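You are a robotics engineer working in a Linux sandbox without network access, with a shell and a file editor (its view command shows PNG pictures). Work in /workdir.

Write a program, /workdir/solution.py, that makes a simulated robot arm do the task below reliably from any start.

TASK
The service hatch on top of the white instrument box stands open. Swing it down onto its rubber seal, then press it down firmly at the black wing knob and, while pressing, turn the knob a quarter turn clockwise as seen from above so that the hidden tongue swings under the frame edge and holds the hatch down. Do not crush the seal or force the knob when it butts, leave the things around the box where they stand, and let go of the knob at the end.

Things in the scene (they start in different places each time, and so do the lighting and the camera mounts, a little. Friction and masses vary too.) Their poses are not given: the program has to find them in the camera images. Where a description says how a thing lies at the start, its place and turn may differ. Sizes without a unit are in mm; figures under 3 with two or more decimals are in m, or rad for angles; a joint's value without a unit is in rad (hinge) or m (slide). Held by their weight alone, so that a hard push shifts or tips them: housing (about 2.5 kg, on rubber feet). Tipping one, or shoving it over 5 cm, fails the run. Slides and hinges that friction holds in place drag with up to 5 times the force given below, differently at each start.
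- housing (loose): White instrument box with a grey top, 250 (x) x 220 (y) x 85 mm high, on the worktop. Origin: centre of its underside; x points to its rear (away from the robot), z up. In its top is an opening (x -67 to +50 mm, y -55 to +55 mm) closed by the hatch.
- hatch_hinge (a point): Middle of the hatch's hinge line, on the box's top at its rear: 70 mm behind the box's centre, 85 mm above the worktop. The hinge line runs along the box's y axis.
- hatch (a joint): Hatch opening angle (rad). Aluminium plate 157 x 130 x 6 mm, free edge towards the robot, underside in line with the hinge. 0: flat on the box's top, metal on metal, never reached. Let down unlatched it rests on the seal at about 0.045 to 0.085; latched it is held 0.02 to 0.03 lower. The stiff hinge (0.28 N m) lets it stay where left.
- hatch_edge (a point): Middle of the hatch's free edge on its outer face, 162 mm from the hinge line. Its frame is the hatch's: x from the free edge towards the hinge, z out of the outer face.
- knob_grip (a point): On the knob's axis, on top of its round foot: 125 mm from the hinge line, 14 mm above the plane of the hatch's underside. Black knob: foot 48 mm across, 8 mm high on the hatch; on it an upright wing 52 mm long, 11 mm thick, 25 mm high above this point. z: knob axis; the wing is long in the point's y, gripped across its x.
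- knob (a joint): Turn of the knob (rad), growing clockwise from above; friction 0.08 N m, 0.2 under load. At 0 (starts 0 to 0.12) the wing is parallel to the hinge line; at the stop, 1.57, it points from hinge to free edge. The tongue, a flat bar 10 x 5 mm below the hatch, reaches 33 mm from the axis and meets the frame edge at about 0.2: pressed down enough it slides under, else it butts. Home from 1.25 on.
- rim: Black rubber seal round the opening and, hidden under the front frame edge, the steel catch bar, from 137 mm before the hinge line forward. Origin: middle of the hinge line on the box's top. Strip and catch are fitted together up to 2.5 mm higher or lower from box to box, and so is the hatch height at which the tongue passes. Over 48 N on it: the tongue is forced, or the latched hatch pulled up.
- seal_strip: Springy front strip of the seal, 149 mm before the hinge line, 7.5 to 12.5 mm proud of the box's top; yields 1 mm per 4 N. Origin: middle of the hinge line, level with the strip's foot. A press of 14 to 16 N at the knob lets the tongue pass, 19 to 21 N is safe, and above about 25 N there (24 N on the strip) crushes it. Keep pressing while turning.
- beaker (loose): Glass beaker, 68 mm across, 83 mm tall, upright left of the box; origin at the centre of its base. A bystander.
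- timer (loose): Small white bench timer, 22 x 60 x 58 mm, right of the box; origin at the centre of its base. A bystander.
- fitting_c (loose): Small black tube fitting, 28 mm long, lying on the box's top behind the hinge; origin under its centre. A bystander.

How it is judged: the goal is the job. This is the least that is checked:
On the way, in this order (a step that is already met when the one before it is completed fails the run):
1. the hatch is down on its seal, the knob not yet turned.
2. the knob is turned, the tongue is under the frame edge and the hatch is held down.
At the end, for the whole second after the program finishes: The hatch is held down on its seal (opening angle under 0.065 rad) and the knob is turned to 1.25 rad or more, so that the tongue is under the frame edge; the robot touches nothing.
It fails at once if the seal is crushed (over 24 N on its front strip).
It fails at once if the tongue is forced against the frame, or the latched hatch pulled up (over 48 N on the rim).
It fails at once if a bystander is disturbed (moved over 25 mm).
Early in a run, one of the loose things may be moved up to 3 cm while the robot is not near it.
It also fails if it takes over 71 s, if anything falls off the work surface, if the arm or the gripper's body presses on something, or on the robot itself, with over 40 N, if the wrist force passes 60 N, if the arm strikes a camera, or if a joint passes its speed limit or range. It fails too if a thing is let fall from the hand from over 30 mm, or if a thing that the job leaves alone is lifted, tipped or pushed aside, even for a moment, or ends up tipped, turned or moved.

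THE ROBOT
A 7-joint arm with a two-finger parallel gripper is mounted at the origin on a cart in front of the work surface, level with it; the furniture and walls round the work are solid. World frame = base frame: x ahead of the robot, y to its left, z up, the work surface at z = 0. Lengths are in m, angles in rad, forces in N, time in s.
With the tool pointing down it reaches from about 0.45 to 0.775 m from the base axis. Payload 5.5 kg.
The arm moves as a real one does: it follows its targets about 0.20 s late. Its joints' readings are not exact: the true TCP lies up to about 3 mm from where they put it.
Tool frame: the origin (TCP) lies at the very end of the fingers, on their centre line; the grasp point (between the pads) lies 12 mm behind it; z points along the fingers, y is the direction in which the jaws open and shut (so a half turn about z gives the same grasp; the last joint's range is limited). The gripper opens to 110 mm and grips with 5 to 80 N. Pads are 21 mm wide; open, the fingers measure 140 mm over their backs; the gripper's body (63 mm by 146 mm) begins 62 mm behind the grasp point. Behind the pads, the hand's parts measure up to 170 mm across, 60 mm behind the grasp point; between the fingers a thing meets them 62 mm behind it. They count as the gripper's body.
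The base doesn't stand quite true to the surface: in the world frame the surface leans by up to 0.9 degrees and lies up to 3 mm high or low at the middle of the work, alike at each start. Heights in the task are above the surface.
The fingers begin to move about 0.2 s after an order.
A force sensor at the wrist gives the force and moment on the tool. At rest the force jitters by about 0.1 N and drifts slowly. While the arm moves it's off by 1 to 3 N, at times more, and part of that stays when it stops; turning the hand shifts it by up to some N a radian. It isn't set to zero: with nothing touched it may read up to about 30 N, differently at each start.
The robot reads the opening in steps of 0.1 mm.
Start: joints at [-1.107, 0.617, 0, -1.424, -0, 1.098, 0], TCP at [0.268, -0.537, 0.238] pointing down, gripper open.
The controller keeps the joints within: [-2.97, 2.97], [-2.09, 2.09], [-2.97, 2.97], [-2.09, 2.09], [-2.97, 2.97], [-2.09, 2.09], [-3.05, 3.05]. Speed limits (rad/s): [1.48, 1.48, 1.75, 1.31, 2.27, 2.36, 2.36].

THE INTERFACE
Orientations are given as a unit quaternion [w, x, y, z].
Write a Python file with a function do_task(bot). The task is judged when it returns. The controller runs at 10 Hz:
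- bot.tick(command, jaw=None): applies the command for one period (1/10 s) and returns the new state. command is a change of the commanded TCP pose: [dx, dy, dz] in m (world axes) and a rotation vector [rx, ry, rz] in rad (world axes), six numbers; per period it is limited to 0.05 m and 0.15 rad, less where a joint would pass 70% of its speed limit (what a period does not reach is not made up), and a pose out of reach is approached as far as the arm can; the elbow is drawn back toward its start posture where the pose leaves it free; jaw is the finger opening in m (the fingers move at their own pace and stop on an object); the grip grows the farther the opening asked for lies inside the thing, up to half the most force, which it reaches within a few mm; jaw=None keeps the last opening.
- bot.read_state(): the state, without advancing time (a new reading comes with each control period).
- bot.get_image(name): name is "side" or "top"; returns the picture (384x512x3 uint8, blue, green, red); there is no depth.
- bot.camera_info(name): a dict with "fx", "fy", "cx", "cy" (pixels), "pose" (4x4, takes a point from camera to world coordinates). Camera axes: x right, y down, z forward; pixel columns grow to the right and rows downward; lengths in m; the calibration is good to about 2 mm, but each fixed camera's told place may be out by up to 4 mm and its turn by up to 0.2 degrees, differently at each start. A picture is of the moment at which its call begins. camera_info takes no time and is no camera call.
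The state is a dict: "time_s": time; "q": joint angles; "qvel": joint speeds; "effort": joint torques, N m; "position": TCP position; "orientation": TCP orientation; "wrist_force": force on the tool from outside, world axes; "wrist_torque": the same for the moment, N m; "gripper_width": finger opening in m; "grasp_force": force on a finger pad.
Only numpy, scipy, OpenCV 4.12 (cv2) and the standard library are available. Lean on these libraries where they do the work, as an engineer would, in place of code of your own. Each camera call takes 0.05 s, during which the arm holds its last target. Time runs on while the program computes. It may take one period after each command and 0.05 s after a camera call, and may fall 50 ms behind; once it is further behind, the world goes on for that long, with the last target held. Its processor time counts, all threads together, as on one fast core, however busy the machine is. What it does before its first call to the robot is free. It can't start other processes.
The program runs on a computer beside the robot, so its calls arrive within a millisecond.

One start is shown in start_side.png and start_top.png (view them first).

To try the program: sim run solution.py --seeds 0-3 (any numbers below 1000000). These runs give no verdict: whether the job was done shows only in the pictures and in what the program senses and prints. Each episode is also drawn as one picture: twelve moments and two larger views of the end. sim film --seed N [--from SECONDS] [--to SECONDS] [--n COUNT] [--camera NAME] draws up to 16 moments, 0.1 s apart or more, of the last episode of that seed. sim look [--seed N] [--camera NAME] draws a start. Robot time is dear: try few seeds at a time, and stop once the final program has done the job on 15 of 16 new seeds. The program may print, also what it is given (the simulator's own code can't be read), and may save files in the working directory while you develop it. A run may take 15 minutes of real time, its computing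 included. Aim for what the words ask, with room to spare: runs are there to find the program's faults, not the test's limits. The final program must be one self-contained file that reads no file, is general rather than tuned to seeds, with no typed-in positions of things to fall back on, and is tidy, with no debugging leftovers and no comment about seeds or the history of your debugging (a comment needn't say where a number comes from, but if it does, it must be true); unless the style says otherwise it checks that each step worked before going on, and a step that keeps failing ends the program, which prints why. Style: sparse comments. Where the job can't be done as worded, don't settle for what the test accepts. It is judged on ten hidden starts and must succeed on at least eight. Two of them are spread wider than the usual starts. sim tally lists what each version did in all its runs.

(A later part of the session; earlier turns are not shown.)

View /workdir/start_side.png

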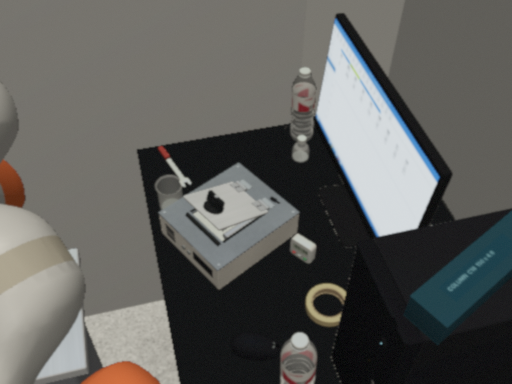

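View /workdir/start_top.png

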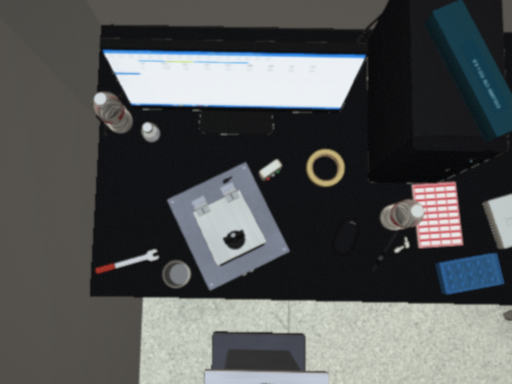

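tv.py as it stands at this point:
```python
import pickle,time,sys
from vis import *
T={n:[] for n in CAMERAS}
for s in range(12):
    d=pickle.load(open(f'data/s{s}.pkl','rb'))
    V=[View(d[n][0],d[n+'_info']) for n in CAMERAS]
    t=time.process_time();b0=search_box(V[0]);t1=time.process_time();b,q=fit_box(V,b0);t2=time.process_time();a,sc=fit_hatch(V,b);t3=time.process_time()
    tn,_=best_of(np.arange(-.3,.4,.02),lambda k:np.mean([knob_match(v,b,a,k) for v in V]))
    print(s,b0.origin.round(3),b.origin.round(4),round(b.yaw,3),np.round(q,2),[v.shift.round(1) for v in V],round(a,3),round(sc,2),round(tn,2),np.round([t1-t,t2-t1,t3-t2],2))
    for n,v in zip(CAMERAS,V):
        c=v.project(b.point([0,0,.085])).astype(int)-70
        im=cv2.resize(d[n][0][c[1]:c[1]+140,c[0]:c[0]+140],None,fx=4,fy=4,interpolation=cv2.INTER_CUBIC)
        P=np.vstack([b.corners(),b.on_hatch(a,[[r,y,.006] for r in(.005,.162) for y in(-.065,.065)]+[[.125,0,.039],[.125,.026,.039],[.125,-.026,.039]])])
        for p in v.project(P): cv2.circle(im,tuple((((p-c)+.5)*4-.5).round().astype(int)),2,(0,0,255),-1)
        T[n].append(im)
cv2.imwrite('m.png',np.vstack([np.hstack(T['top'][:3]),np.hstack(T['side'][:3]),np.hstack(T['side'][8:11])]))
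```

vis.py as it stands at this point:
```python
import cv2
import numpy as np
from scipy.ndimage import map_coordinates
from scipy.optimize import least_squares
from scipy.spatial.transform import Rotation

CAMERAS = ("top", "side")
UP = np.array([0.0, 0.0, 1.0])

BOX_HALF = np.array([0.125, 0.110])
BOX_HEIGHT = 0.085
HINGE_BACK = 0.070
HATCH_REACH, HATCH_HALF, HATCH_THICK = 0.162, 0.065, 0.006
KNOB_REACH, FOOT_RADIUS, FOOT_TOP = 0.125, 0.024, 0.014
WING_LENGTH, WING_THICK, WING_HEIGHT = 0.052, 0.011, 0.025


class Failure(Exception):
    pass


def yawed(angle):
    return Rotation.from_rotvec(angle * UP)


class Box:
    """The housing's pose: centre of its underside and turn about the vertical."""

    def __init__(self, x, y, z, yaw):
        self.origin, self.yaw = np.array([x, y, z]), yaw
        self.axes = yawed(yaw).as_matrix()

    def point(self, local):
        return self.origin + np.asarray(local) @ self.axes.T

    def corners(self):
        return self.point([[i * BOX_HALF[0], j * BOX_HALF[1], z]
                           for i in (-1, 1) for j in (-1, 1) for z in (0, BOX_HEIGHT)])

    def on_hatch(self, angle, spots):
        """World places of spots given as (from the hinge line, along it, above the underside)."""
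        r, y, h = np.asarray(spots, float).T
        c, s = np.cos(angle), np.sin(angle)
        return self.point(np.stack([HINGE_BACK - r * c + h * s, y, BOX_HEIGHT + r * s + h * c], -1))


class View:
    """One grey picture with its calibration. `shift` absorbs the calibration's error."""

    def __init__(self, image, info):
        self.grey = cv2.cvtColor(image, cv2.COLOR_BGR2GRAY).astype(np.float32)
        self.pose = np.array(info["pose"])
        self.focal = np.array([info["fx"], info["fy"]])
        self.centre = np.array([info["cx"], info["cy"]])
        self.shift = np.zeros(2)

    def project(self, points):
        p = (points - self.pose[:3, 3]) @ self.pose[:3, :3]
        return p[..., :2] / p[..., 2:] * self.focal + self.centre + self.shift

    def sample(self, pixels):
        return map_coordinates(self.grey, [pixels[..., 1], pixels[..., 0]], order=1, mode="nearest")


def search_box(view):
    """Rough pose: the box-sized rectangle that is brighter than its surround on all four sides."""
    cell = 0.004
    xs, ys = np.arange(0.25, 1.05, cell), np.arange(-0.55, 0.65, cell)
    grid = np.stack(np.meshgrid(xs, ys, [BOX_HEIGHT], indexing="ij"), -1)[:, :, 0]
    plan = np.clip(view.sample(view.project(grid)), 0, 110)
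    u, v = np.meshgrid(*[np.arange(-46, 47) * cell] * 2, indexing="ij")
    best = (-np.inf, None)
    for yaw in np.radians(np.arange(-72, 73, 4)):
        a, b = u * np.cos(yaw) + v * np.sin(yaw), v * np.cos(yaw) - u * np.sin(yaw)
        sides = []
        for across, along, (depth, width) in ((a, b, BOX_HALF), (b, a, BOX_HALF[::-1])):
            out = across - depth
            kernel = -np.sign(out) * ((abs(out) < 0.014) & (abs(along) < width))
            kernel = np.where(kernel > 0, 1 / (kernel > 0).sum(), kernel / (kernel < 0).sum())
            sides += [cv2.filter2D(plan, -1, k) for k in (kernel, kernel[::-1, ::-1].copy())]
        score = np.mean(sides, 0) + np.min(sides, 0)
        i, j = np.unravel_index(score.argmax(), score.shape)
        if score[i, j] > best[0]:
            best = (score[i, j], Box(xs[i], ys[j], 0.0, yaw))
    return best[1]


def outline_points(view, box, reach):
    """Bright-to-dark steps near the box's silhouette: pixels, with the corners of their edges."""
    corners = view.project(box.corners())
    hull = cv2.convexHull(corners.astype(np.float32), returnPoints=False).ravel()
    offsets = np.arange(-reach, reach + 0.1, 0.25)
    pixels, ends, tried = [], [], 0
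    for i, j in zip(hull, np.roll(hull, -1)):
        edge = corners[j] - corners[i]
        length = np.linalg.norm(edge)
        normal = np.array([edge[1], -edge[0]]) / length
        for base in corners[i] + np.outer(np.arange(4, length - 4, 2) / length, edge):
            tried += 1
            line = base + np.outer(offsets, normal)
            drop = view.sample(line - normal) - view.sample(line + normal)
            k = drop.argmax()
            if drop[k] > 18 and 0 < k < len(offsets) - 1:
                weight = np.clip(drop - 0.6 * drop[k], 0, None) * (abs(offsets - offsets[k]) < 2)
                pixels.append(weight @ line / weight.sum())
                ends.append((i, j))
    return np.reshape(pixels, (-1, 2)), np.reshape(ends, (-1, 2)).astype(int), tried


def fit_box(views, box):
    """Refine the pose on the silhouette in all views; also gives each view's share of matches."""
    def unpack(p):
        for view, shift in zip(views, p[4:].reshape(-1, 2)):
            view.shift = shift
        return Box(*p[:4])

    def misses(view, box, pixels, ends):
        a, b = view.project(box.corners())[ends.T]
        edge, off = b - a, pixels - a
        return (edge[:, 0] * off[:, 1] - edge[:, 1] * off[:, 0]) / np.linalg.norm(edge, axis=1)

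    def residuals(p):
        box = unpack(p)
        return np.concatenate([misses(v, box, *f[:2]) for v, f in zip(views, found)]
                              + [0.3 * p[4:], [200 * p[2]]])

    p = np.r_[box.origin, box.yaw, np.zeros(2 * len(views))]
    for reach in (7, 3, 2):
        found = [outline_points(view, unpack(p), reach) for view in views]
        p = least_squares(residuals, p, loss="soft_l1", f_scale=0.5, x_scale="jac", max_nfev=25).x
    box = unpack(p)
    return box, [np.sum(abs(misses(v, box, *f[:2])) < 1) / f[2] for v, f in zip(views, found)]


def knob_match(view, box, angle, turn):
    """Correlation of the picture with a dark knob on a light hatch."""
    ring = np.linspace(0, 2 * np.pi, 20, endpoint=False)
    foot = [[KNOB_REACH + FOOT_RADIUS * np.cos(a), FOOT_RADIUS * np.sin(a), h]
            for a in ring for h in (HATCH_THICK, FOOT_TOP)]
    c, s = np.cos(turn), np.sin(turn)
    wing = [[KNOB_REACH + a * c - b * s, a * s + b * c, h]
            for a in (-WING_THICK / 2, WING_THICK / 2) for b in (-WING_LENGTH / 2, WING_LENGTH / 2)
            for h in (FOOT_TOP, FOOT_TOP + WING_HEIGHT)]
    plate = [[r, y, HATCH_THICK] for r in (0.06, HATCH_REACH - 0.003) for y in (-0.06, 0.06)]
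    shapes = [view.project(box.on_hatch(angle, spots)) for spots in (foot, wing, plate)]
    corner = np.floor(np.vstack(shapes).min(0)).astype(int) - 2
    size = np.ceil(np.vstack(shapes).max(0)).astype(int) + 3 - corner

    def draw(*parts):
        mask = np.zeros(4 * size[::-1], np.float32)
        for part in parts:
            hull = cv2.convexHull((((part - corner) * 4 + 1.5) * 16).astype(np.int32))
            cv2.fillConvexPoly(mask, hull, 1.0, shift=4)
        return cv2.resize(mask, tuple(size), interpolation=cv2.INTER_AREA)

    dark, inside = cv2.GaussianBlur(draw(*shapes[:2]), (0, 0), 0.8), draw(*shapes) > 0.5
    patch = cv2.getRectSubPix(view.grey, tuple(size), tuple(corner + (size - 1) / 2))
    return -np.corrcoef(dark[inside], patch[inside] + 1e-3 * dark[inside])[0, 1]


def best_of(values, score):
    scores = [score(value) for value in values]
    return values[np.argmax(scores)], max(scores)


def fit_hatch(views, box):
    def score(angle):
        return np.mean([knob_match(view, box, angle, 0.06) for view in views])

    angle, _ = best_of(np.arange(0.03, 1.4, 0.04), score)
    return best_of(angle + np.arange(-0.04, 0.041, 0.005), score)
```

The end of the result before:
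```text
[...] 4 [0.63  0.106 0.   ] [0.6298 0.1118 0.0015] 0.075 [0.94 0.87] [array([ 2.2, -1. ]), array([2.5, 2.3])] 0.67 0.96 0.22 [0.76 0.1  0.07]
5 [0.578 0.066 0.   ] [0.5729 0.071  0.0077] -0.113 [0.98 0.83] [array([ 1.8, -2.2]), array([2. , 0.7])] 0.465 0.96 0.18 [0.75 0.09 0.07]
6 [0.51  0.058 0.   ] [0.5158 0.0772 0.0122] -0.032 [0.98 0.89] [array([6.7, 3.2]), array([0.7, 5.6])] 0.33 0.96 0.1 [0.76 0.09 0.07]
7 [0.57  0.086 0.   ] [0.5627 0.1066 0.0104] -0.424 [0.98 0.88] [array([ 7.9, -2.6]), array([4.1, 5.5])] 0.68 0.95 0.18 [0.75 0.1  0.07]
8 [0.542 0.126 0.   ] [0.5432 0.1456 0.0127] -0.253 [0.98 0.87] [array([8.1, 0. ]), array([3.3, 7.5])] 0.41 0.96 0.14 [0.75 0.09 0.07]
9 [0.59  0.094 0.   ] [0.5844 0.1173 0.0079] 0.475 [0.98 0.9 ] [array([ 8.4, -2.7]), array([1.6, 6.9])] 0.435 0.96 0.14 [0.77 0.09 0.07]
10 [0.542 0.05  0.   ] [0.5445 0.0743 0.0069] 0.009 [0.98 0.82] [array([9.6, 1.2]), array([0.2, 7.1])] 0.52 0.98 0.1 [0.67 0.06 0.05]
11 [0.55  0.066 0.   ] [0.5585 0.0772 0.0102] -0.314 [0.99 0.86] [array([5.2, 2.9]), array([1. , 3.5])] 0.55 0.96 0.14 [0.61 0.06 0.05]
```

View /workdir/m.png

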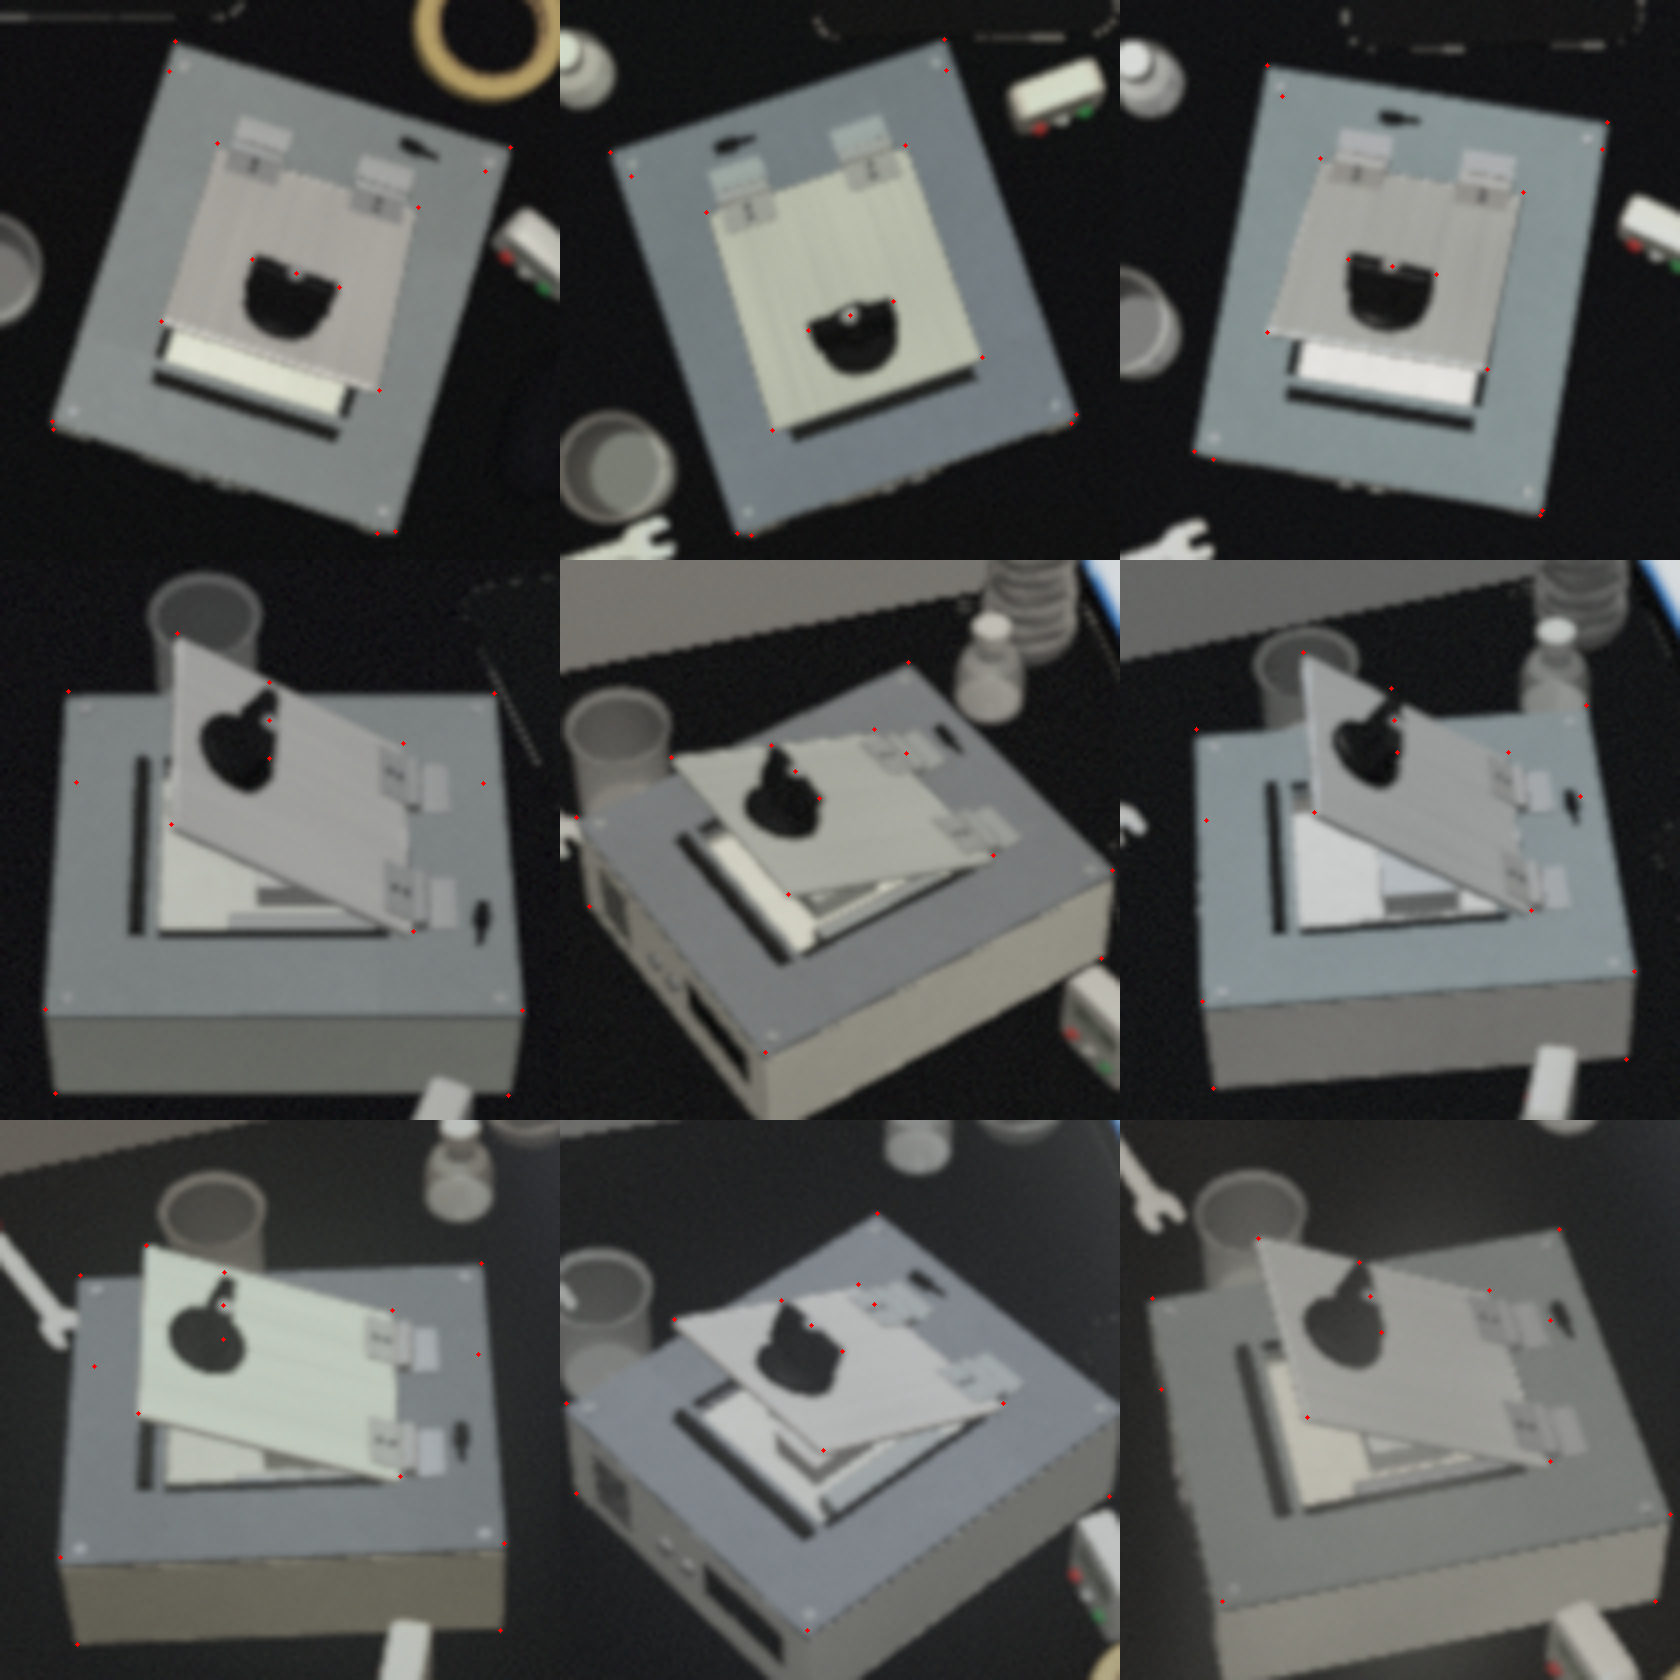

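```bash
cd /workdir; python3 - <<'E'
s=open('vis.py').read()
s=s.replace('''        return np.concatenate([misses(v, box, *f[:2]) for v, f in zip(views, found)]
                              + [0.3 * p[4:], [200 * p[2]]])
''','''        edges = np.concatenate([misses(v, box, *f[:2]) for v, f in zip(views, found)])
        return np.r_[0.3 * edges / (1 + 4 * edges ** 2) ** 0.25, p[4:] / 1.5, p[2] / 0.002]
''').replace('''loss="soft_l1", f_scale=0.5, ''','')
s=s.replace("cell = 0.004","cell = 0.005").replace("np.arange(-46, 47)","np.arange(-36, 37)").replace("np.arange(-72, 73, 4)","np.arange(-70, 71, 5)").replace("abs(out) < 0.014","abs(out) < 0.015")
open('vis.py','w').write(s)
E
python3 tv.py
```

```text
0 [ 0.585 -0.025  0.   ] [ 0.5819 -0.0204  0.0008] -0.308 [0.99 0.89] [array([ 1.2, -1.1]), array([-1.2, -0.8])] 0.625 0.97 0.14 [0.41 0.14 0.07]
1 [0.59 0.18 0.  ] [ 5.966e-01  1.768e-01 -1.000e-04] 0.317 [0.99 0.86] [array([-0.4,  0.8]), array([1. , 0.4])] 0.375 0.96 0.12 [0.44 0.12 0.09]
2 [0.6   0.155 0.   ] [0.6003 0.1605 0.001 ] -0.2 [0.98 0.78] [array([ 1.3, -0.5]), array([-0.7, -1.5])] 0.66 0.96 0.14 [0.46 0.14 0.08]
3 [0.5 0.  0. ] [0.5031 0.0038 0.0007] 0.295 [0.97 0.9 ] [array([0.9, 0.3]), array([ 0.2, -0.8])] 0.43 0.96 0.14 [0.35 0.13 0.07]
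4 [0.63  0.105 0.   ] [ 0.6334  0.1058 -0.    ] 0.075 [0.95 0.83] [array([-0.1,  0.3]), array([0.3, 0.2])] 0.665 0.96 0.16 [0.41 0.11 0.07]
5 [0.58  0.065 0.   ] [0.5791 0.069  0.0007] -0.112 [0.98 0.77] [array([ 1. , -0.3]), array([-0.5, -1. ])] 0.46 0.96 0.1 [0.42 0.13 0.08]
6 [0.51 0.06 0.  ] [0.5121 0.0634 0.0011] -0.033 [0.97 0.78] [array([1.2, 1. ]), array([ 0.7, -1.6])] 0.34 0.96 0.06 [0.45 0.14 0.08]
7 [0.57  0.085 0.   ] [0.5699 0.0902 0.0011] -0.427 [0.98 0.84] [array([ 1.2, -0.2]), array([-0.4, -1.3])] 0.675 0.97 0.14 [0.32 0.13 0.06]
8 [0.545 0.125 0.   ] [0.5454 0.1274 0.0008] -0.257 [0.98 0.78] [array([0.6, 0.3]), array([ 0.2, -0.8])] 0.41 0.96 0.1 [0.37 0.11 0.04]
9 [0.59  0.095 0.   ] [5.884e-01 9.950e-02 2.000e-04] 0.473 [0.91 0.9 ] [array([ 1. , -1.5]), array([-1.5, -0.2])] 0.44 0.96 0.18 [0.31 0.08 0.04]
10 [0.54 0.05 0.  ] [0.5411 0.0541 0.0007] 0.006 [0.99 0.66] [array([ 1.5, -0.2]), array([-0.4, -1.2])] 0.53 0.97 0.1 [0.35 0.11 0.05]
11 [0.55  0.065 0.   ] [0.5561 0.0676 0.001 ] -0.315 [0.98 0.78] [array([1.1, 1.3]), array([ 0.9, -1.6])] 0.56 0.97 0.1 [0.37 0.1  0.06]
```

```bash
cd /workdir; cat > tf.py <<'E'
import pickle,vis
from vis import *
for foot in (0,.002,.004,.006,.008):
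    Box.corners=lambda self:self.point([[i * BOX_HALF[0], j * BOX_HALF[1], z] for i in (-1, 1) for j in (-1, 1) for z in (foot, BOX_HEIGHT)])
    R=[]
    for s in range(12):
        d=pickle.load(open(f'data/s{s}.pkl','rb'))
        V=[View(d[n][0],d[n+'_info']) for n in CAMERAS]
        b,q=fit_box(V,search_box(V[0]));a,sc=fit_hatch(V,b)
        R.append(np.r_[q,sc,b.origin[2]*1e3,V[0].shift,V[1].shift])
    print(foot,np.mean(R,0).round(2))
E
python3 tf.py
cat > exp_body.py <<'E'

DT = 0.1
class Arm:
    def __init__(self, bot):
        self.bot = bot
        self.state = bot.read_state()
        self.resync()
        self.zero = np.zeros(6)
    def resync(self):
        self.target, self.attitude = self.position.copy(), self.orientation
    @property
    def position(self): return np.array(self.state["position"])
    @property
    def orientation(self): return Rotation.from_quat(np.roll(self.state["orientation"], -1))
    @property
    def wrench(self): return np.r_[self.state["wrist_force"], self.state["wrist_torque"]] - self.zero
    def step(self, target=None, attitude=None, jaw=None):
        target = self.target if target is None else np.array(target)
        attitude = self.attitude if attitude is None else attitude
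        self.state = self.bot.tick(np.r_[target - self.target, (attitude * self.attitude.inv()).as_rotvec()], jaw)
        self.target, self.attitude = target, attitude
        LOG.append(dict(self.state, target=target, tag=TAG[0], zero=self.zero.copy()))
    def wait(self, seconds, jaw=None):
        for _ in range(round(seconds / DT)): self.step(jaw=jaw)
    def tare(self):
        self.wait(0.5)
        r=[]
        for _ in range(3):
            self.step(); r.append(self.wrench)
        self.zero = self.zero + np.mean(r, 0)
    def move(self, target, attitude=None, speed=0.2, spin=0.9, jaw=None):
        p0, r0 = self.target, self.attitude
        turn = np.zeros(3) if attitude is None else (attitude * r0.inv()).as_rotvec()
        n = int(np.ceil(1.5 * max(np.linalg.norm(target - p0) / speed, np.linalg.norm(turn) / spin, 0.2) / DT))
        for s in np.arange(1, n + 1) / n:
            s = s * s * (3 - 2 * s)
            self.step(p0 + s * (target - p0), Rotation.from_rotvec(s * turn) * r0, jaw)

LOG=[];TAG=['']
def look(bot):
    V=[View(bot.get_image(n),bot.camera_info(n)) for n in CAMERAS]
    b,q=fit_box(V,search_box(V[0]));a,sc=fit_hatch(V,b)
    print(bot.read_state()['time_s'],b.origin.round(4),round(b.yaw,3),np.round(q,2),a,sc)
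    return b,a
def down(yaw): return yawed(yaw)*Rotation.from_rotvec([0,np.pi,0])
def do_task(bot):
    import pickle
    try: run(bot)
    finally: pickle.dump(LOG,open('/workdir/data/log.pkl','wb'))
def run(bot):
    arm=Arm(bot)
    box,a=look(bot)
    TAG[0]='travel'
    arm.move(arm.target+[0,0,.11],jaw=.08)
    arm.move(np.array([.43,-.28,.35]),down(box.yaw))
    arm.wait(.4)
    box,a=look(bot)
    tip=lambda a: box.on_hatch(a,[.135,0,.006])+box.axes[:,0]*.0105
    p=tip(a+.15)
    arm.move(np.r_[p[:2],.33],down(box.yaw))
    arm.move(p)
    arm.tare()
    TAG[0]='swing'
    a+=.15
    while a>.15:
        a-=.015; arm.step(tip(a))
        if np.linalg.norm(arm.wrench[:3])>20: return
    TAG[0]='seat'
    F=[]
    while a>0:
        a-=.002; arm.step(tip(a)); F.append(arm.wrench[2])
        if len(F)>10 and F[-1]>np.median(F[5:12])+10: break
    TAG[0]='hold'
    arm.wait(1.5)
    TAG[0]='up'
    for i in range(30): arm.step(arm.target+[0,0,.0003])
    arm.move(arm.target+[0,0,.008]); arm.tare()
    TAG[0]='jaw'
    w=.08
    while w>.05 and np.linalg.norm(arm.wrench[:2])<2:
        w-=.001; arm.step(jaw=w)
    arm.wait(.8)
    arm.wait(1,jaw=.08)
    print(box.axes)
E
cat vis.py exp_body.py > exp.py; sim run exp.py --seeds 0
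cat > pl.py <<'E'
import pickle,sys,numpy as np
np.set_printoptions(suppress=True,linewidth=200,precision=2)
L=pickle.load(open(sys.argv[1],'rb'))
for l in L:
    if len(sys.argv)>2 and l['tag'] not in sys.argv[2:]: continue
    w=np.r_[l['wrist_force'],l['wrist_torque']]-l['zero']
    print('%.1f'%l['time_s'],l['tag'],l['position']*1e3,(l['target']-l['position'])*1e3,w,'%.1f %.1f'%(l['gripper_width']*1e3,l['grasp_force']),'%.3f'%l['q'][6])
E
python3 pl.py data/log.pkl | awk 'NR>95'
```

```text
0 [ 0.97  0.81  0.96  0.68  0.86  0.02 -0.12 -0.84]
0.002 [ 0.97  0.86  0.96  0.68  0.73 -0.01 -0.11 -0.75]
0.004 [ 0.97  0.87  0.96  0.71  0.55 -0.04 -0.09 -0.67]
0.006 [ 0.97  0.87  0.96  0.77  0.34 -0.09 -0.08 -0.61]
0.008 [ 0.97  0.87  0.96  0.81  0.14 -0.13 -0.07 -0.53]
seed 0: ran (28.98 s, 0.68 s of it while the program computed)
  peaks (forces smoothed over 0.04 s; joint_speed as a share of its limit): {'wrist_N': 17.18, 'joint_speed': 0.23}
  printed:
    0.4917 [ 0.5819 -0.0204  0.0008] -0.309 [0.99 0.89] 0.6250000000000001 0.9683766463324874
    4.4833 [ 5.824e-01 -2.020e-02  5.000e-04] -0.308 [0.99 0.53] 0.6150000000000001 0.803809430346571
    [[ 0.95289194  0.30330998  0.        ]
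     [-0.30330998  0.95289194  0.        ]
     [ 0.          0.          1.        ]]
seed 0 drawn, picture: /workdir/pics/film_13_0.png
1 run
10.5 swing [551.93 -10.59 160.12] [-2.28  0.78 -3.48] [ 2.07 -1.77  3.91 -0.53 -0.22  0.1 ] 80.0 2.2 0.312
10.6 swing [550.88 -10.27 158.42] [-2.23  0.78 -3.51] [ 1.68 -2.2   4.12 -0.56 -0.22  0.11] 80.0 2.2 0.311
10.7 swing [549.86  -9.95 156.71] [-2.19  0.77 -3.54] [ 2.27 -2.35  4.38 -0.6  -0.23  0.12] 80.0 2.2 0.311
10.8 swing [548.86  -9.65 154.97] [-2.14  0.77 -3.57] [ 1.19 -2.87  3.88 -0.63 -0.24  0.12] 80.0 2.2 0.311
10.9 swing [547.89  -9.35 153.23] [-2.1   0.76 -3.6 ] [ 1.76 -2.57  4.11 -0.65 -0.27  0.13] 80.0 2.2 0.311
11.0 swing [546.94  -9.05 151.46] [-2.05  0.76 -3.63] [ 2.29 -2.87  3.32 -0.68 -0.28  0.14] 80.0 2.2 0.311
11.1 swing [546.02  -8.77 149.68] [-2.01  0.75 -3.65] [ 1.95 -3.36  2.8  -0.72 -0.29  0.14] 80.0 2.2 0.311
11.2 swing [545.12  -8.5  147.89] [-1.96  0.75 -3.68] [ 1.72 -2.92  2.84 -0.75 -0.32  0.16] 80.0 2.2 0.311
11.3 swing [544.25  -8.23 146.09] [-1.92  0.75 -3.71] [ 1.73 -3.42  3.23 -0.78 -0.33  0.17] 80.0 2.1 0.311
11.4 swing [543.4   -7.97 144.27] [-1.87  0.74 -3.73] [ 1.98 -3.7   3.08 -0.82 -0.41  0.19] 80.0 2.1 0.311
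11.5 swing [542.61  -7.73 142.43] [-1.85  0.75 -3.76] [ 2.54 -3.6   2.4  -0.86 -0.42  0.19] 80.0 2.1 0.311
11.6 swing [541.82  -7.48 140.59] [-1.81  0.74 -3.79] [ 2.68 -3.73  2.85 -0.9  -0.46  0.2 ] 80.0 2.1 0.311
11.7 swing [541.06  -7.25 138.74] [-1.77  0.74 -3.81] [ 2.97 -4.49  3.68 -0.94 -0.48  0.21] 80.0 2.1 0.311
11.8 swing [540.33  -7.03 136.87] [-1.73  0.74 -3.83] [ 3.47 -4.73  3.04 -0.98 -0.5   0.22] 80.0 2.1 0.311
11.9 swing [539.61  -6.79 134.99] [-1.68  0.71 -3.86] [ 2.69 -4.39  2.72 -0.91 -0.48  0.2 ] 80.0 2.1 0.311
12.0 swing [538.92  -6.57 133.1 ] [-1.62  0.69 -3.88] [ 3.24 -4.16  3.23 -0.92 -0.48  0.22] 80.0 2.1 0.311
12.1 swing [538.25  -6.35 131.19] [-1.57  0.67 -3.9 ] [ 3.14 -4.    3.12 -0.93 -0.5   0.2 ] 80.0 2.1 0.311
12.2 swing [537.62  -6.15 129.28] [-1.52  0.65 -3.92] [ 3.12 -3.97  3.14 -0.93 -0.51  0.22] 80.0 2.1 0.311
12.3 swing [537.01  -5.95 127.36] [-1.47  0.63 -3.94] [ 2.67 -3.47  3.09 -0.88 -0.47  0.2 ] 80.0 2.1 0.311
12.4 swing [536.44  -5.76 125.43] [-1.42  0.61 -3.96] [ 2.6  -3.48  3.35 -0.91 -0.49  0.2 ] 80.0 2.1 0.311
12.5 swing [535.88  -5.58 123.49] [-1.37  0.59 -3.97] [ 2.89 -3.2   3.68 -0.86 -0.48  0.21] 80.0 2.1 0.310
12.6 swing [535.36  -5.4  121.54] [-1.32  0.56 -3.99] [ 3.21 -3.41  3.29 -0.88 -0.5   0.21] 80.0 2.1 0.310
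12.7 swing [534.86  -5.24 119.59] [-1.27  0.54 -4.01] [ 2.78 -3.86  3.16 -0.86 -0.49  0.21] 80.0 2.1 0.310
12.8 swing [534.39  -5.09 117.62] [-1.21  0.52 -4.02] [ 2.6  -3.12  3.61 -0.82 -0.48  0.2 ] 80.0 2.0 0.310
12.9 swing [533.96  -4.94 115.65] [-1.16  0.49 -4.03] [ 2.51 -3.21  3.8  -0.82 -0.46  0.19] 80.0 2.0 0.310
13.0 seat [533.54  -4.81 113.73] [-0.79  0.38 -2.38] [ 3.05 -3.66  3.49 -0.81 -0.5   0.19] 80.0 2.0 0.310
13.1 seat [533.28  -4.71 112.46] [-0.58  0.3  -1.38] [ 3.51 -3.12  3.76 -0.79 -0.5   0.2 ] 80.0 2.0 0.310
13.2 seat [533.15  -4.68 111.78] [-0.5   0.28 -0.96] [ 2.78 -2.83  3.75 -0.75 -0.47  0.19] 80.0 2.0 0.310
13.3 seat [533.07  -4.64 111.35] [-0.47  0.26 -0.8 ] [ 2.85 -3.59  3.41 -0.8  -0.51  0.19] 80.0 2.0 0.309
13.4 seat [533.02  -4.63 111.03] [-0.46  0.26 -0.74] [ 2.95 -3.37  3.35 -0.81 -0.5   0.2 ] 80.0 2.0 0.309
13.5 seat [532.97  -4.61 110.74] [-0.46  0.26 -0.72] [ 2.23 -2.82  3.54 -0.76 -0.46  0.18] 80.0 2.0 0.309
13.6 seat [532.91  -4.59 110.46] [-0.45  0.25 -0.71] [ 2.74 -3.11  3.66 -0.78 -0.48  0.18] 80.0 2.0 0.309
13.7 seat [532.87  -4.58 110.2 ] [-0.46  0.25 -0.71] [ 3.03 -3.2   3.61 -0.8  -0.5   0.2 ] 80.0 2.0 0.308
13.8 seat [532.82  -4.57 109.93] [-0.45  0.26 -0.71] [ 2.77 -2.95  3.69 -0.76 -0.47  0.19] 80.0 2.0 0.308
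13.9 seat [532.77  -4.54 109.66] [-0.45  0.25 -0.71] [ 2.89 -3.23  3.36 -0.78 -0.49  0.19] 80.0 2.0 0.308
14.0 seat [532.73  -4.53 109.4 ] [-0.45  0.25 -0.71] [ 2.7  -3.13  4.04 -0.79 -0.49  0.19] 80.0 2.0 0.308
14.1 seat [532.68  -4.52 109.13] [-0.45  0.25 -0.71] [ 2.65 -2.8   3.92 -0.76 -0.47  0.18] 80.0 2.0 0.307
14.2 seat [532.64  -4.5  108.86] [-0.45  0.24 -0.71] [ 2.86 -3.01  3.81 -0.78 -0.48  0.18] 80.0 2.0 0.307
14.3 seat [532.6   -4.49 108.6 ] [-0.45  0.25 -0.71] [ 2.73 -3.06  3.62 -0.79 -0.5   0.19] 80.0 2.0 0.307
14.4 seat [532.55  -4.47 108.33] [-0.44  0.24 -0.71] [ 2.72 -3.23  3.57 -0.76 -0.47  0.19] 80.0 2.0 0.307
14.5 seat [532.51  -4.46 108.06] [-0.44  0.24 -0.71] [ 2.82 -3.15  3.71 -0.78 -0.5   0.19] 80.0 2.0 0.306
14.6 seat [532.47  -4.45 107.8 ] [-0.44  0.25 -0.71] [ 3.02 -3.07  3.34 -0.79 -0.49  0.2 ] 80.0 2.0 0.306
14.7 seat [532.42  -4.43 107.53] [-0.44  0.24 -0.71] [ 2.76 -3.03  3.52 -0.77 -0.49  0.19] 80.0 2.0 0.306
14.8 seat [532.39  -4.42 107.27] [-0.44  0.25 -0.71] [ 2.85 -3.09  3.66 -0.77 -0.49  0.19] 80.0 2.0 0.306
14.9 seat [532.34  -4.4  107.  ] [-0.44  0.24 -0.71] [ 2.84 -3.44  3.33 -0.79 -0.5   0.2 ] 80.0 2.0 0.306
15.0 seat [532.3   -4.39 106.73] [-0.44  0.24 -0.71] [ 2.73 -3.04  3.54 -0.77 -0.49  0.18] 80.0 2.0 0.306
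15.1 seat [532.26  -4.38 106.46] [-0.44  0.24 -0.71] [ 2.69 -2.86  3.73 -0.78 -0.49  0.19] 80.0 2.0 0.305
15.2 seat [532.22  -4.36 106.2 ] [-0.43  0.23 -0.71] [ 2.65 -2.91  3.74 -0.76 -0.47  0.19] 80.0 2.0 0.305
15.3 seat [532.19  -4.35 105.93] [-0.44  0.24 -0.71] [ 2.98 -3.11  3.73 -0.77 -0.49  0.19] 80.0 2.0 0.305
15.4 seat [532.15  -4.34 105.66] [-0.44  0.24 -0.71] [ 2.61 -3.27  3.72 -0.72 -0.44  0.17] 80.0 2.0 0.305
15.5 seat [532.11  -4.32 105.39] [-0.43  0.23 -0.71] [ 2.48 -3.1   3.83 -0.77 -0.48  0.18] 80.0 2.0 0.305
15.6 seat [532.07  -4.31 105.13] [-0.43  0.23 -0.71] [ 2.94 -3.46  3.57 -0.77 -0.48  0.19] 80.0 2.0 0.305
15.7 seat [532.03  -4.29 104.86] [-0.43  0.23 -0.71] [ 3.47 -3.06  3.55 -0.75 -0.49  0.19] 80.0 2.0 0.305
15.8 seat [532.    -4.29 104.59] [-0.43  0.24 -0.71] [ 3.39 -2.93  3.55 -0.76 -0.48  0.19] 80.0 2.0 0.304
15.9 seat [531.96  -4.27 104.33] [-0.43  0.23 -0.71] [ 3.12 -2.94  3.54 -0.74 -0.48  0.18] 80.0 2.0 0.304
16.0 seat [531.93  -4.26 104.06] [-0.43  0.23 -0.71] [ 3.04 -2.63  3.6  -0.74 -0.48  0.2 ] 80.0 2.0 0.304
16.1 seat [531.89  -4.25 103.79] [-0.42  0.23 -0.71] [ 3.03 -2.96  3.57 -0.73 -0.47  0.18] 80.0 2.0 0.304
16.2 seat [531.86  -4.24 103.52] [-0.43  0.22 -0.71] [ 2.78 -2.92  3.71 -0.73 -0.48  0.19] 80.0 2.0 0.304
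16.3 seat [531.82  -4.22 103.25] [-0.42  0.22 -0.71] [ 2.51 -2.65  3.59 -0.71 -0.46  0.17] 80.0 2.0 0.304
16.4 seat [531.78  -4.22 102.98] [-0.42  0.23 -0.71] [ 2.49 -2.96  3.94 -0.74 -0.46  0.19] 80.0 2.0 0.304
16.5 seat [531.76  -4.2  102.72] [-0.42  0.22 -0.71] [ 3.09 -2.92  3.7  -0.7  -0.46  0.17] 80.0 2.0 0.304
16.6 seat [531.72  -4.19 102.45] [-0.42  0.22 -0.71] [ 2.86 -2.72  3.76 -0.73 -0.47  0.18] 80.0 2.0 0.304
16.7 seat [531.69  -4.18 102.18] [-0.42  0.22 -0.71] [ 2.58 -2.62  3.54 -0.73 -0.47  0.18] 80.0 2.0 0.304
16.8 seat [531.65  -4.17 101.91] [-0.41  0.22 -0.71] [ 2.69 -2.79  3.7  -0.73 -0.46  0.18] 80.0 2.0 0.303
16.9 seat [531.64  -4.17 101.66] [-0.43  0.22 -0.73] [ 3.16 -3.02  4.79 -0.8  -0.44  0.18] 80.0 2.5 0.303
17.0 seat [531.63  -4.17 101.42] [-0.45  0.24 -0.75] [ 3.05 -3.08  6.01 -0.87 -0.39  0.18] 80.0 3.0 0.303
17.1 seat [531.61  -4.18 101.17] [-0.46  0.25 -0.78] [ 2.79 -3.28  7.29 -0.93 -0.35  0.18] 80.0 3.6 0.303
17.2 seat [531.6   -4.17 100.93] [-0.47  0.26 -0.81] [ 2.38 -3.3   8.04 -1.   -0.29  0.17] 80.0 4.1 0.303
17.3 seat [531.59  -4.18 100.69] [-0.49  0.27 -0.83] [ 2.4  -3.27  9.17 -1.07 -0.25  0.17] 80.0 4.6 0.303
17.4 seat [531.57  -4.18 100.45] [-0.5   0.28 -0.86] [ 2.42 -3.79 10.13 -1.14 -0.19  0.17] 80.0 5.2 0.303
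17.5 seat [531.56  -4.18 100.21] [-0.51  0.29 -0.89] [ 2.01 -3.81 10.93 -1.19 -0.15  0.16] 80.0 5.7 0.303
17.6 seat [531.54  -4.17  99.97] [-0.53  0.29 -0.91] [ 1.69 -3.82 12.09 -1.25 -0.07  0.15] 80.0 6.3 0.303
17.7 seat [531.53  -4.17  99.72] [-0.53  0.3  -0.94] [ 1.13 -3.7  13.18 -1.29 -0.01  0.14] 80.0 6.8 0.303
17.8 seat [531.51  -4.17  99.48] [-0.54  0.31 -0.96] [ 1.21 -3.74 14.49 -1.34  0.05  0.14] 80.0 7.4 0.303
17.9 hold [531.5   -4.17  99.25] [-0.53  0.3  -0.73] [ 1.08 -3.53 15.4  -1.39  0.1   0.12] 80.0 7.9 0.303
18.0 hold [531.49  -4.17  99.11] [-0.52  0.31 -0.59] [ 0.98 -3.54 16.08 -1.42  0.13  0.13] 80.0 8.2 0.303
18.1 hold [531.48  -4.17  99.05] [-0.52  0.31 -0.53] [ 1.25 -3.62 16.27 -1.43  0.14  0.12] 80.0 8.3 0.303
18.2 hold [531.49  -4.17  99.03] [-0.52  0.3  -0.51] [ 1.24 -3.72 16.45 -1.44  0.15  0.13] 80.0 8.4 0.303
18.3 hold [531.48  -4.17  99.02] [-0.52  0.3  -0.5 ] [ 1.31 -3.58 16.41 -1.44  0.15  0.13] 80.0 8.4 0.303
18.4 hold [531.48  -4.17  99.02] [-0.52  0.3  -0.5 ] [ 1.31 -3.28 16.53 -1.45  0.16  0.12] 80.0 8.4 0.302
18.5 hold [531.49  -4.17  99.02] [-0.52  0.31 -0.5 ] [ 1.04 -3.71 16.46 -1.44  0.15  0.13] 80.0 8.4 0.302
18.6 hold [531.48  -4.17  99.01] [-0.52  0.3  -0.5 ] [ 1.14 -3.79 16.72 -1.43  0.16  0.12] 80.0 8.4 0.302
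18.7 hold [531.49  -4.17  99.02] [-0.52  0.31 -0.5 ] [ 1.03 -3.58 16.66 -1.44  0.15  0.12] 80.0 8.4 0.302
18.8 hold [531.49  -4.17  99.01] [-0.52  0.31 -0.5 ] [ 1.1  -3.5  16.62 -1.44  0.15  0.12] 80.0 8.4 0.302
18.9 hold [531.49  -4.17  99.01] [-0.52  0.3  -0.5 ] [ 1.28 -3.66 16.7  -1.44  0.15  0.11] 80.0 8.4 0.302
19.0 hold [531.48  -4.17  99.01] [-0.52  0.3  -0.5 ] [ 1.2  -3.71 16.51 -1.44  0.15  0.11] 80.0 8.4 0.302
19.1 hold [531.48  -4.17  99.01] [-0.52  0.3  -0.5 ] [ 1.03 -3.62 16.61 -1.44  0.15  0.12] 80.0 8.4 0.302
19.2 hold [531.48  -4.17  99.01] [-0.51  0.3  -0.5 ] [ 1.02 -3.85 16.76 -1.44  0.15  0.12] 80.0 8.4 0.302
19.3 hold [531.49  -4.17  99.01] [-0.52  0.3  -0.5 ] [ 0.94 -3.67 16.62 -1.44  0.15  0.12] 80.0 8.4 0.302
19.4 up [531.48  -4.17  99.02] [-0.51  0.31 -0.21] [ 1.09 -3.44 16.18 -1.41  0.13  0.13] 80.0 8.1 0.302
19.5 up [531.45  -4.16  99.09] [-0.48  0.3   0.02] [ 1.53 -3.56 12.25 -1.28 -0.03  0.14] 80.0 6.4 0.302
19.6 up [531.42  -4.15  99.22] [-0.45  0.28  0.2 ] [ 3.   -3.54  7.06 -1.05 -0.37  0.2 ] 80.0 3.7 0.302
19.7 up [531.37  -4.1   99.39] [-0.41  0.24  0.33] [ 2.77 -2.56  4.54 -0.75 -0.44  0.18] 80.0 2.3 0.302
19.8 up [531.3   -4.03  99.63] [-0.34  0.17  0.39] [ 2.96 -1.95  3.51 -0.58 -0.42  0.15] 80.0 1.8 0.302
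19.9 up [531.22  -3.97  99.88] [-0.26  0.11  0.44] [ 1.7  -1.11  2.34 -0.34 -0.3   0.11] 80.0 1.3 0.302
20.0 up [531.14  -3.92 100.13] [-0.17  0.06  0.49] [ 1.13 -0.74  1.49 -0.18 -0.2   0.07] 80.0 0.8 0.302
20.1 up [531.05  -3.89 100.38] [-0.09  0.02  0.53] [ 0.49  0.09  0.4  -0.04 -0.09  0.02] 80.0 0.3 0.302
20.2 up [530.98  -3.86 100.64] [-0.01 -0.    0.57] [ 0.19  0.15 -0.03  0.01 -0.   -0.  ] 80.0 0.0 0.302
20.3 up [530.96  -3.86 100.93] [ 0.01 -0.    0.59] [-0.03 -0.2  -0.01  0.01 -0.    0.  ] 80.0 0.0 0.302
20.4 up [530.96  -3.86 101.23] [ 0.01 -0.    0.58] [ 0.25 -0.11 -0.09  0.   -0.    0.01] 80.0 0.0 0.302
20.5 up [530.96  -3.86 101.53] [ 0.01 -0.    0.58] [ 0.29 -0.11 -0.25  0.   -0.    0.01] 80.0 0.0 0.302
20.6 up [530.96  -3.86 101.83] [ 0.01 -0.01  0.58] [ 0.45  0.05 -0.12  0.01 -0.01  0.01] 80.0 0.0 0.302
20.7 up [530.96  -3.86 102.13] [ 0.   -0.    0.58] [ 0.59 -0.21 -0.23  0.01 -0.02  0.02] 80.0 0.0 0.302
20.8 up [530.96  -3.86 102.43] [ 0.01 -0.    0.58] [ 0.06 -0.11 -0.12  0.02 -0.02 -0.  ] 80.0 0.0 0.302
20.9 up [530.96  -3.86 102.73] [ 0.01 -0.    0.59] [ 0.19 -0.14 -0.1   0.01  0.01 -0.  ] 80.0 0.0 0.302
21.0 up [530.96  -3.86 103.03] [ 0.01 -0.    0.59] [ 0.08 -0.25 -0.01  0.02  0.   -0.  ] 80.0 0.0 0.302
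21.1 up [530.96  -3.86 103.33] [ 0.01 -0.    0.58] [ 0.17 -0.24 -0.16  0.01 -0.01  0.  ] 80.0 0.0 0.302
21.2 up [530.96  -3.86 103.63] [ 0.01 -0.    0.59] [ 0.03  0.22 -0.04  0.01  0.    0.  ] 80.0 0.0 0.302
21.3 up [530.96  -3.86 103.93] [ 0.01 -0.    0.58] [ 0.07  0.49  0.02  0.02 -0.   -0.01] 80.0 0.0 0.301
21.4 up [530.96  -3.86 104.23] [ 0.01 -0.    0.58] [-0.06  0.25 -0.1   0.01  0.01 -0.  ] 80.0 0.0 0.301
21.5 up [530.96  -3.86 104.53] [ 0.01 -0.    0.59] [ 0.03  0.24 -0.07  0.02  0.01 -0.  ] 80.0 0.0 0.301
21.6 up [530.96  -3.86 104.83] [ 0.01 -0.    0.59] [-0.    0.29 -0.42  0.02 -0.01 -0.  ] 80.0 0.0 0.301
21.7 up [530.96  -3.86 105.13] [ 0.01 -0.    0.58] [ 0.27  0.37 -0.55  0.02 -0.01 -0.  ] 80.0 0.0 0.301
21.8 up [530.96  -3.86 105.43] [ 0.01 -0.    0.58] [ 0.46  0.4  -0.22  0.02 -0.    0.  ] 80.0 0.0 0.301
21.9 up [530.96  -3.86 105.73] [ 0.01 -0.    0.58] [ 0.19  0.14  0.14  0.01 -0.01  0.01] 80.0 0.0 0.301
22.0 up [530.96  -3.86 106.03] [0.01 0.   0.58] [-0.03  0.19 -0.04  0.03 -0.01  0.  ] 80.0 0.0 0.301
22.1 up [530.96  -3.86 106.33] [ 0.01 -0.    0.59] [ 0.16  0.08  0.07  0.02 -0.01 -0.  ] 80.0 0.0 0.301
22.2 up [530.96  -3.86 106.63] [ 0.01 -0.01  0.58] [ 0.11  0.21 -0.4   0.01 -0.   -0.01] 80.0 0.0 0.301
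22.3 up [530.96  -3.86 106.93] [ 0.01 -0.    0.58] [ 0.13  0.17 -0.31  0.02 -0.    0.  ] 80.0 0.0 0.301
22.4 up [530.95  -3.86 107.26] [ 0.02 -0.    1.5 ] [ 0.17  0.3  -0.37  0.01 -0.01  0.  ] 80.0 0.0 0.301
22.5 up [530.94  -3.86 108.01] [ 0.03 -0.    3.5 ] [-0.12 -0.13 -0.27  0.01 -0.01  0.  ] 80.0 0.0 0.301
22.6 up [530.93  -3.86 109.65] [ 0.03 -0.    4.62] [-0.14  0.01 -0.29  0.   -0.   -0.  ] 80.0 0.0 0.301
22.7 up [530.96  -3.86 111.89] [ 0.01 -0.    3.63] [-0.01 -0.3  -0.05  0.    0.   -0.  ] 80.0 0.0 0.301
22.8 up [530.98  -3.86 113.8 ] [-0.02 -0.    1.72] [ 0.19 -0.08 -0.4   0.02 -0.01  0.01] 80.0 0.0 0.301
22.9 up [530.99  -3.86 114.83] [-0.02 -0.01  0.68] [ 0.26  0.53 -0.05  0.02  0.    0.  ] 80.0 0.0 0.301
23.0 up [530.97  -3.86 115.26] [-0.01 -0.    0.26] [-0.02  0.05 -0.13  0.01 -0.01  0.  ] 80.0 0.0 0.301
23.1 up [530.97  -3.86 115.42] [ 0.  -0.   0.1] [ 0.   -0.05 -0.04  0.   -0.    0.  ] 80.0 0.0 0.301
23.2 up [530.96  -3.86 115.48] [ 0.01 -0.    0.03] [-0.12 -0.11 -0.02  0.01 -0.   -0.  ] 80.0 0.0 0.301
23.3 up [530.96  -3.86 115.5 ] [ 0.01 -0.    0.01] [ 0.03 -0.2   0.08  0.01 -0.    0.  ] 80.0 0.0 0.301
23.4 up [530.96  -3.86 115.51] [ 0.01 -0.    0.01] [ 0.16 -0.12 -0.15  0.    0.    0.01] 80.0 0.0 0.301
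23.5 up [530.96  -3.86 115.51] [ 0.01 -0.    0.  ] [ 0.26 -0.08 -0.15  0.01  0.    0.01] 80.0 0.0 0.301
23.6 jaw [530.96  -3.86 115.51] [ 0.01 -0.    0.  ] [ 0.08  0.16 -0.21  0.    0.   -0.01] 80.0 0.0 0.301
23.7 jaw [530.96  -3.86 115.51] [ 0.01 -0.    0.  ] [-0.05  0.13  0.24 -0.   -0.   -0.01] 80.0 0.0 0.301
23.8 jaw [530.96  -3.86 115.51] [ 0.01 -0.    0.  ] [ 0.07  0.04  0.18  0.01 -0.   -0.01] 79.1 0.0 0.301
23.9 jaw [530.96  -3.86 115.51] [ 0.01 -0.    0.  ] [-0.06  0.17 -0.15  0.   -0.   -0.01] 78.1 0.0 0.301
24.0 jaw [530.96  -3.86 115.51] [ 0.01 -0.    0.  ] [-0.17 -0.03  0.14  0.    0.    0.  ] 77.2 0.0 0.301
24.1 jaw [530.96  -3.86 115.51] [ 0.01 -0.    0.  ] [ 0.04 -0.1   0.09  0.   -0.   -0.  ] 76.1 0.0 0.301
24.2 jaw [530.96  -3.86 115.51] [ 0.01 -0.    0.  ] [-0.17  0.04 -0.03  0.   -0.01 -0.  ] 75.2 0.0 0.301
24.3 jaw [530.96  -3.86 115.51] [ 0.01 -0.    0.  ] [ 0.03  0.22 -0.02  0.   -0.01 -0.01] 74.1 0.0 0.301
24.4 jaw [530.96  -3.86 115.51] [ 0.01 -0.    0.  ] [-0.16 -0.12 -0.13  0.01 -0.01 -0.  ] 73.1 0.0 0.301
24.5 jaw [530.96  -3.86 115.52] [ 0.01 -0.   -0.  ] [ 0.06  0.16 -0.38  0.01  0.   -0.  ] 72.2 0.0 0.301
24.6 jaw [530.96  -3.86 115.51] [ 0.01 -0.    0.  ] [ 0.1  -0.03 -0.07 -0.    0.01  0.  ] 71.1 0.0 0.301
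24.7 jaw [530.96  -3.86 115.51] [ 0.01 -0.    0.  ] [-0.03  0.14 -0.01  0.01 -0.   -0.01] 70.1 0.0 0.301
24.8 jaw [530.96  -3.86 115.51] [ 0.01  0.   -0.  ] [-0.28  0.04 -0.08  0.   -0.   -0.01] 69.2 0.0 0.301
24.9 jaw [530.96  -3.86 115.51] [ 0.01 -0.    0.  ] [ 0.06  0.11  0.17  0.   -0.01 -0.01] 68.1 0.0 0.301
25.0 jaw [530.96  -3.86 115.51] [ 0.01 -0.    0.  ] [-0.05  0.06  0.1   0.    0.   -0.  ] 67.2 0.0 0.301
25.1 jaw [530.96  -3.86 115.51] [ 0.01 -0.   -0.  ] [-0.2   0.19 -0.17 -0.    0.   -0.01] 66.2 0.0 0.301
25.2 jaw [530.96  -3.86 115.51] [0.01 0.   0.  ] [-0.13 -0.01  0.02 -0.    0.   -0.01] 65.1 0.0 0.301
25.3 jaw [530.96  -3.86 115.51] [ 0.01 -0.    0.  ] [-0.12 -0.16  0.12 -0.   -0.   -0.01] 64.2 0.0 0.301
25.4 jaw [530.96  -3.86 115.51] [ 0.01 -0.    0.  ] [-0.06  0.05 -0.22 -0.   -0.01 -0.  ] 63.1 0.0 0.301
25.5 jaw [530.96  -3.86 115.51] [ 0.01 -0.01  0.  ] [-0.16  0.12  0.07  0.01  0.    0.  ] 62.1 0.0 0.301
25.6 jaw [530.96  -3.87 115.51] [0.01 0.   0.  ] [ 0.1   0.13 -0.21  0.    0.   -0.01] 61.2 0.0 0.301
25.7 jaw [530.96  -3.86 115.51] [ 0.01 -0.   -0.  ] [-0.12  0.19 -0.23  0.   -0.   -0.  ] 60.1 0.0 0.301
25.8 jaw [530.96  -3.86 115.51] [0.01 0.   0.  ] [ 0.07  0.14  0.02 -0.01  0.01 -0.01] 59.1 0.1 0.301
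25.9 jaw [530.9   -4.06 115.51] [0.07 0.19 0.01] [-1.09 -3.13  0.66 -0.66  0.21 -0.01] 58.2 1.7 0.301
26.0 jaw [530.82  -4.3  115.51] [0.15 0.44 0.  ] [-2.26 -6.56  2.29 -1.38  0.45 -0.01] 57.2 3.5 0.301
26.1 jaw [530.74  -4.56 115.51] [0.22 0.7  0.  ] [ -3.58 -10.14   3.54  -2.11   0.7   -0.01] 56.2 5.4 0.301
26.2 jaw [530.73  -4.61 115.51] [0.24 0.74 0.  ] [ -3.4  -10.27   3.47  -2.15   0.72  -0.01] 56.2 5.5 0.301
26.3 jaw [530.73  -4.61 115.51] [0.24 0.74 0.  ] [ -3.53 -10.29   3.41  -2.16   0.71   0.  ] 56.1 5.5 0.301
26.4 jaw [530.73  -4.61 115.51] [0.24 0.75 0.  ] [ -3.74 -10.43   3.26  -2.15   0.71  -0.  ] 56.1 5.5 0.301
26.5 jaw [530.73  -4.61 115.51] [0.24 0.75 0.  ] [ -3.44 -10.39   3.47  -2.15   0.71   0.  ] 56.1 5.5 0.301
26.6 jaw [530.73  -4.61 115.51] [0.24 0.75 0.  ] [ -3.68 -10.3    3.32  -2.15   0.71  -0.01] 56.1 5.5 0.301
26.7 jaw [530.73  -4.61 115.51] [0.23 0.75 0.  ] [ -3.55 -10.32   3.39  -2.14   0.71  -0.01] 56.1 5.5 0.301
26.8 jaw [530.73  -4.61 115.51] [0.24 0.75 0.  ] [ -3.28 -10.62   3.52  -2.15   0.71  -0.  ] 56.1 5.5 0.301
26.9 jaw [530.73  -4.61 115.51] [0.24 0.75 0.01] [ -3.57 -10.41   3.47  -2.15   0.7    0.  ] 56.1 5.5 0.301
27.0 jaw [530.95  -3.92 115.52] [ 0.01  0.06 -0.  ] [-0.25  0.14 -0.07  0.02  0.01 -0.  ] 74.8 0.0 0.301
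27.1 jaw [530.96  -3.86 115.51] [0.01 0.   0.  ] [-0.07  0.13 -0.07  0.01 -0.   -0.01] 79.4 0.0 0.301
27.2 jaw [530.96  -3.86 115.51] [ 0.01 -0.01  0.  ] [ 0.08  0.22 -0.07  0.01 -0.   -0.01] 79.9 0.0 0.301
27.3 jaw [530.96  -3.86 115.51] [ 0.01 -0.    0.  ] [-0.11  0.32 -0.07  0.01 -0.01 -0.01] 80.0 0.0 0.301
27.4 jaw [530.96  -3.86 115.51] [ 0.01 -0.01  0.  ] [-0.1   0.36  0.01  0.02 -0.01 -0.  ] 80.0 0.0 0.301
27.5 jaw [530.96  -3.86 115.51] [ 0.01 -0.    0.  ] [-0.08  0.33  0.03  0.01 -0.01 -0.  ] 80.0 0.0 0.301
27.6 jaw [530.96  -3.86 115.51] [ 0.01  0.   -0.  ] [ 0.16  0.2   0.04  0.01 -0.01 -0.01] 80.0 0.0 0.301
27.7 jaw [530.96  -3.86 115.51] [0.01 0.   0.  ] [ 0.11  0.3  -0.24  0.01 -0.01 -0.01] 80.0 0.0 0.301
```

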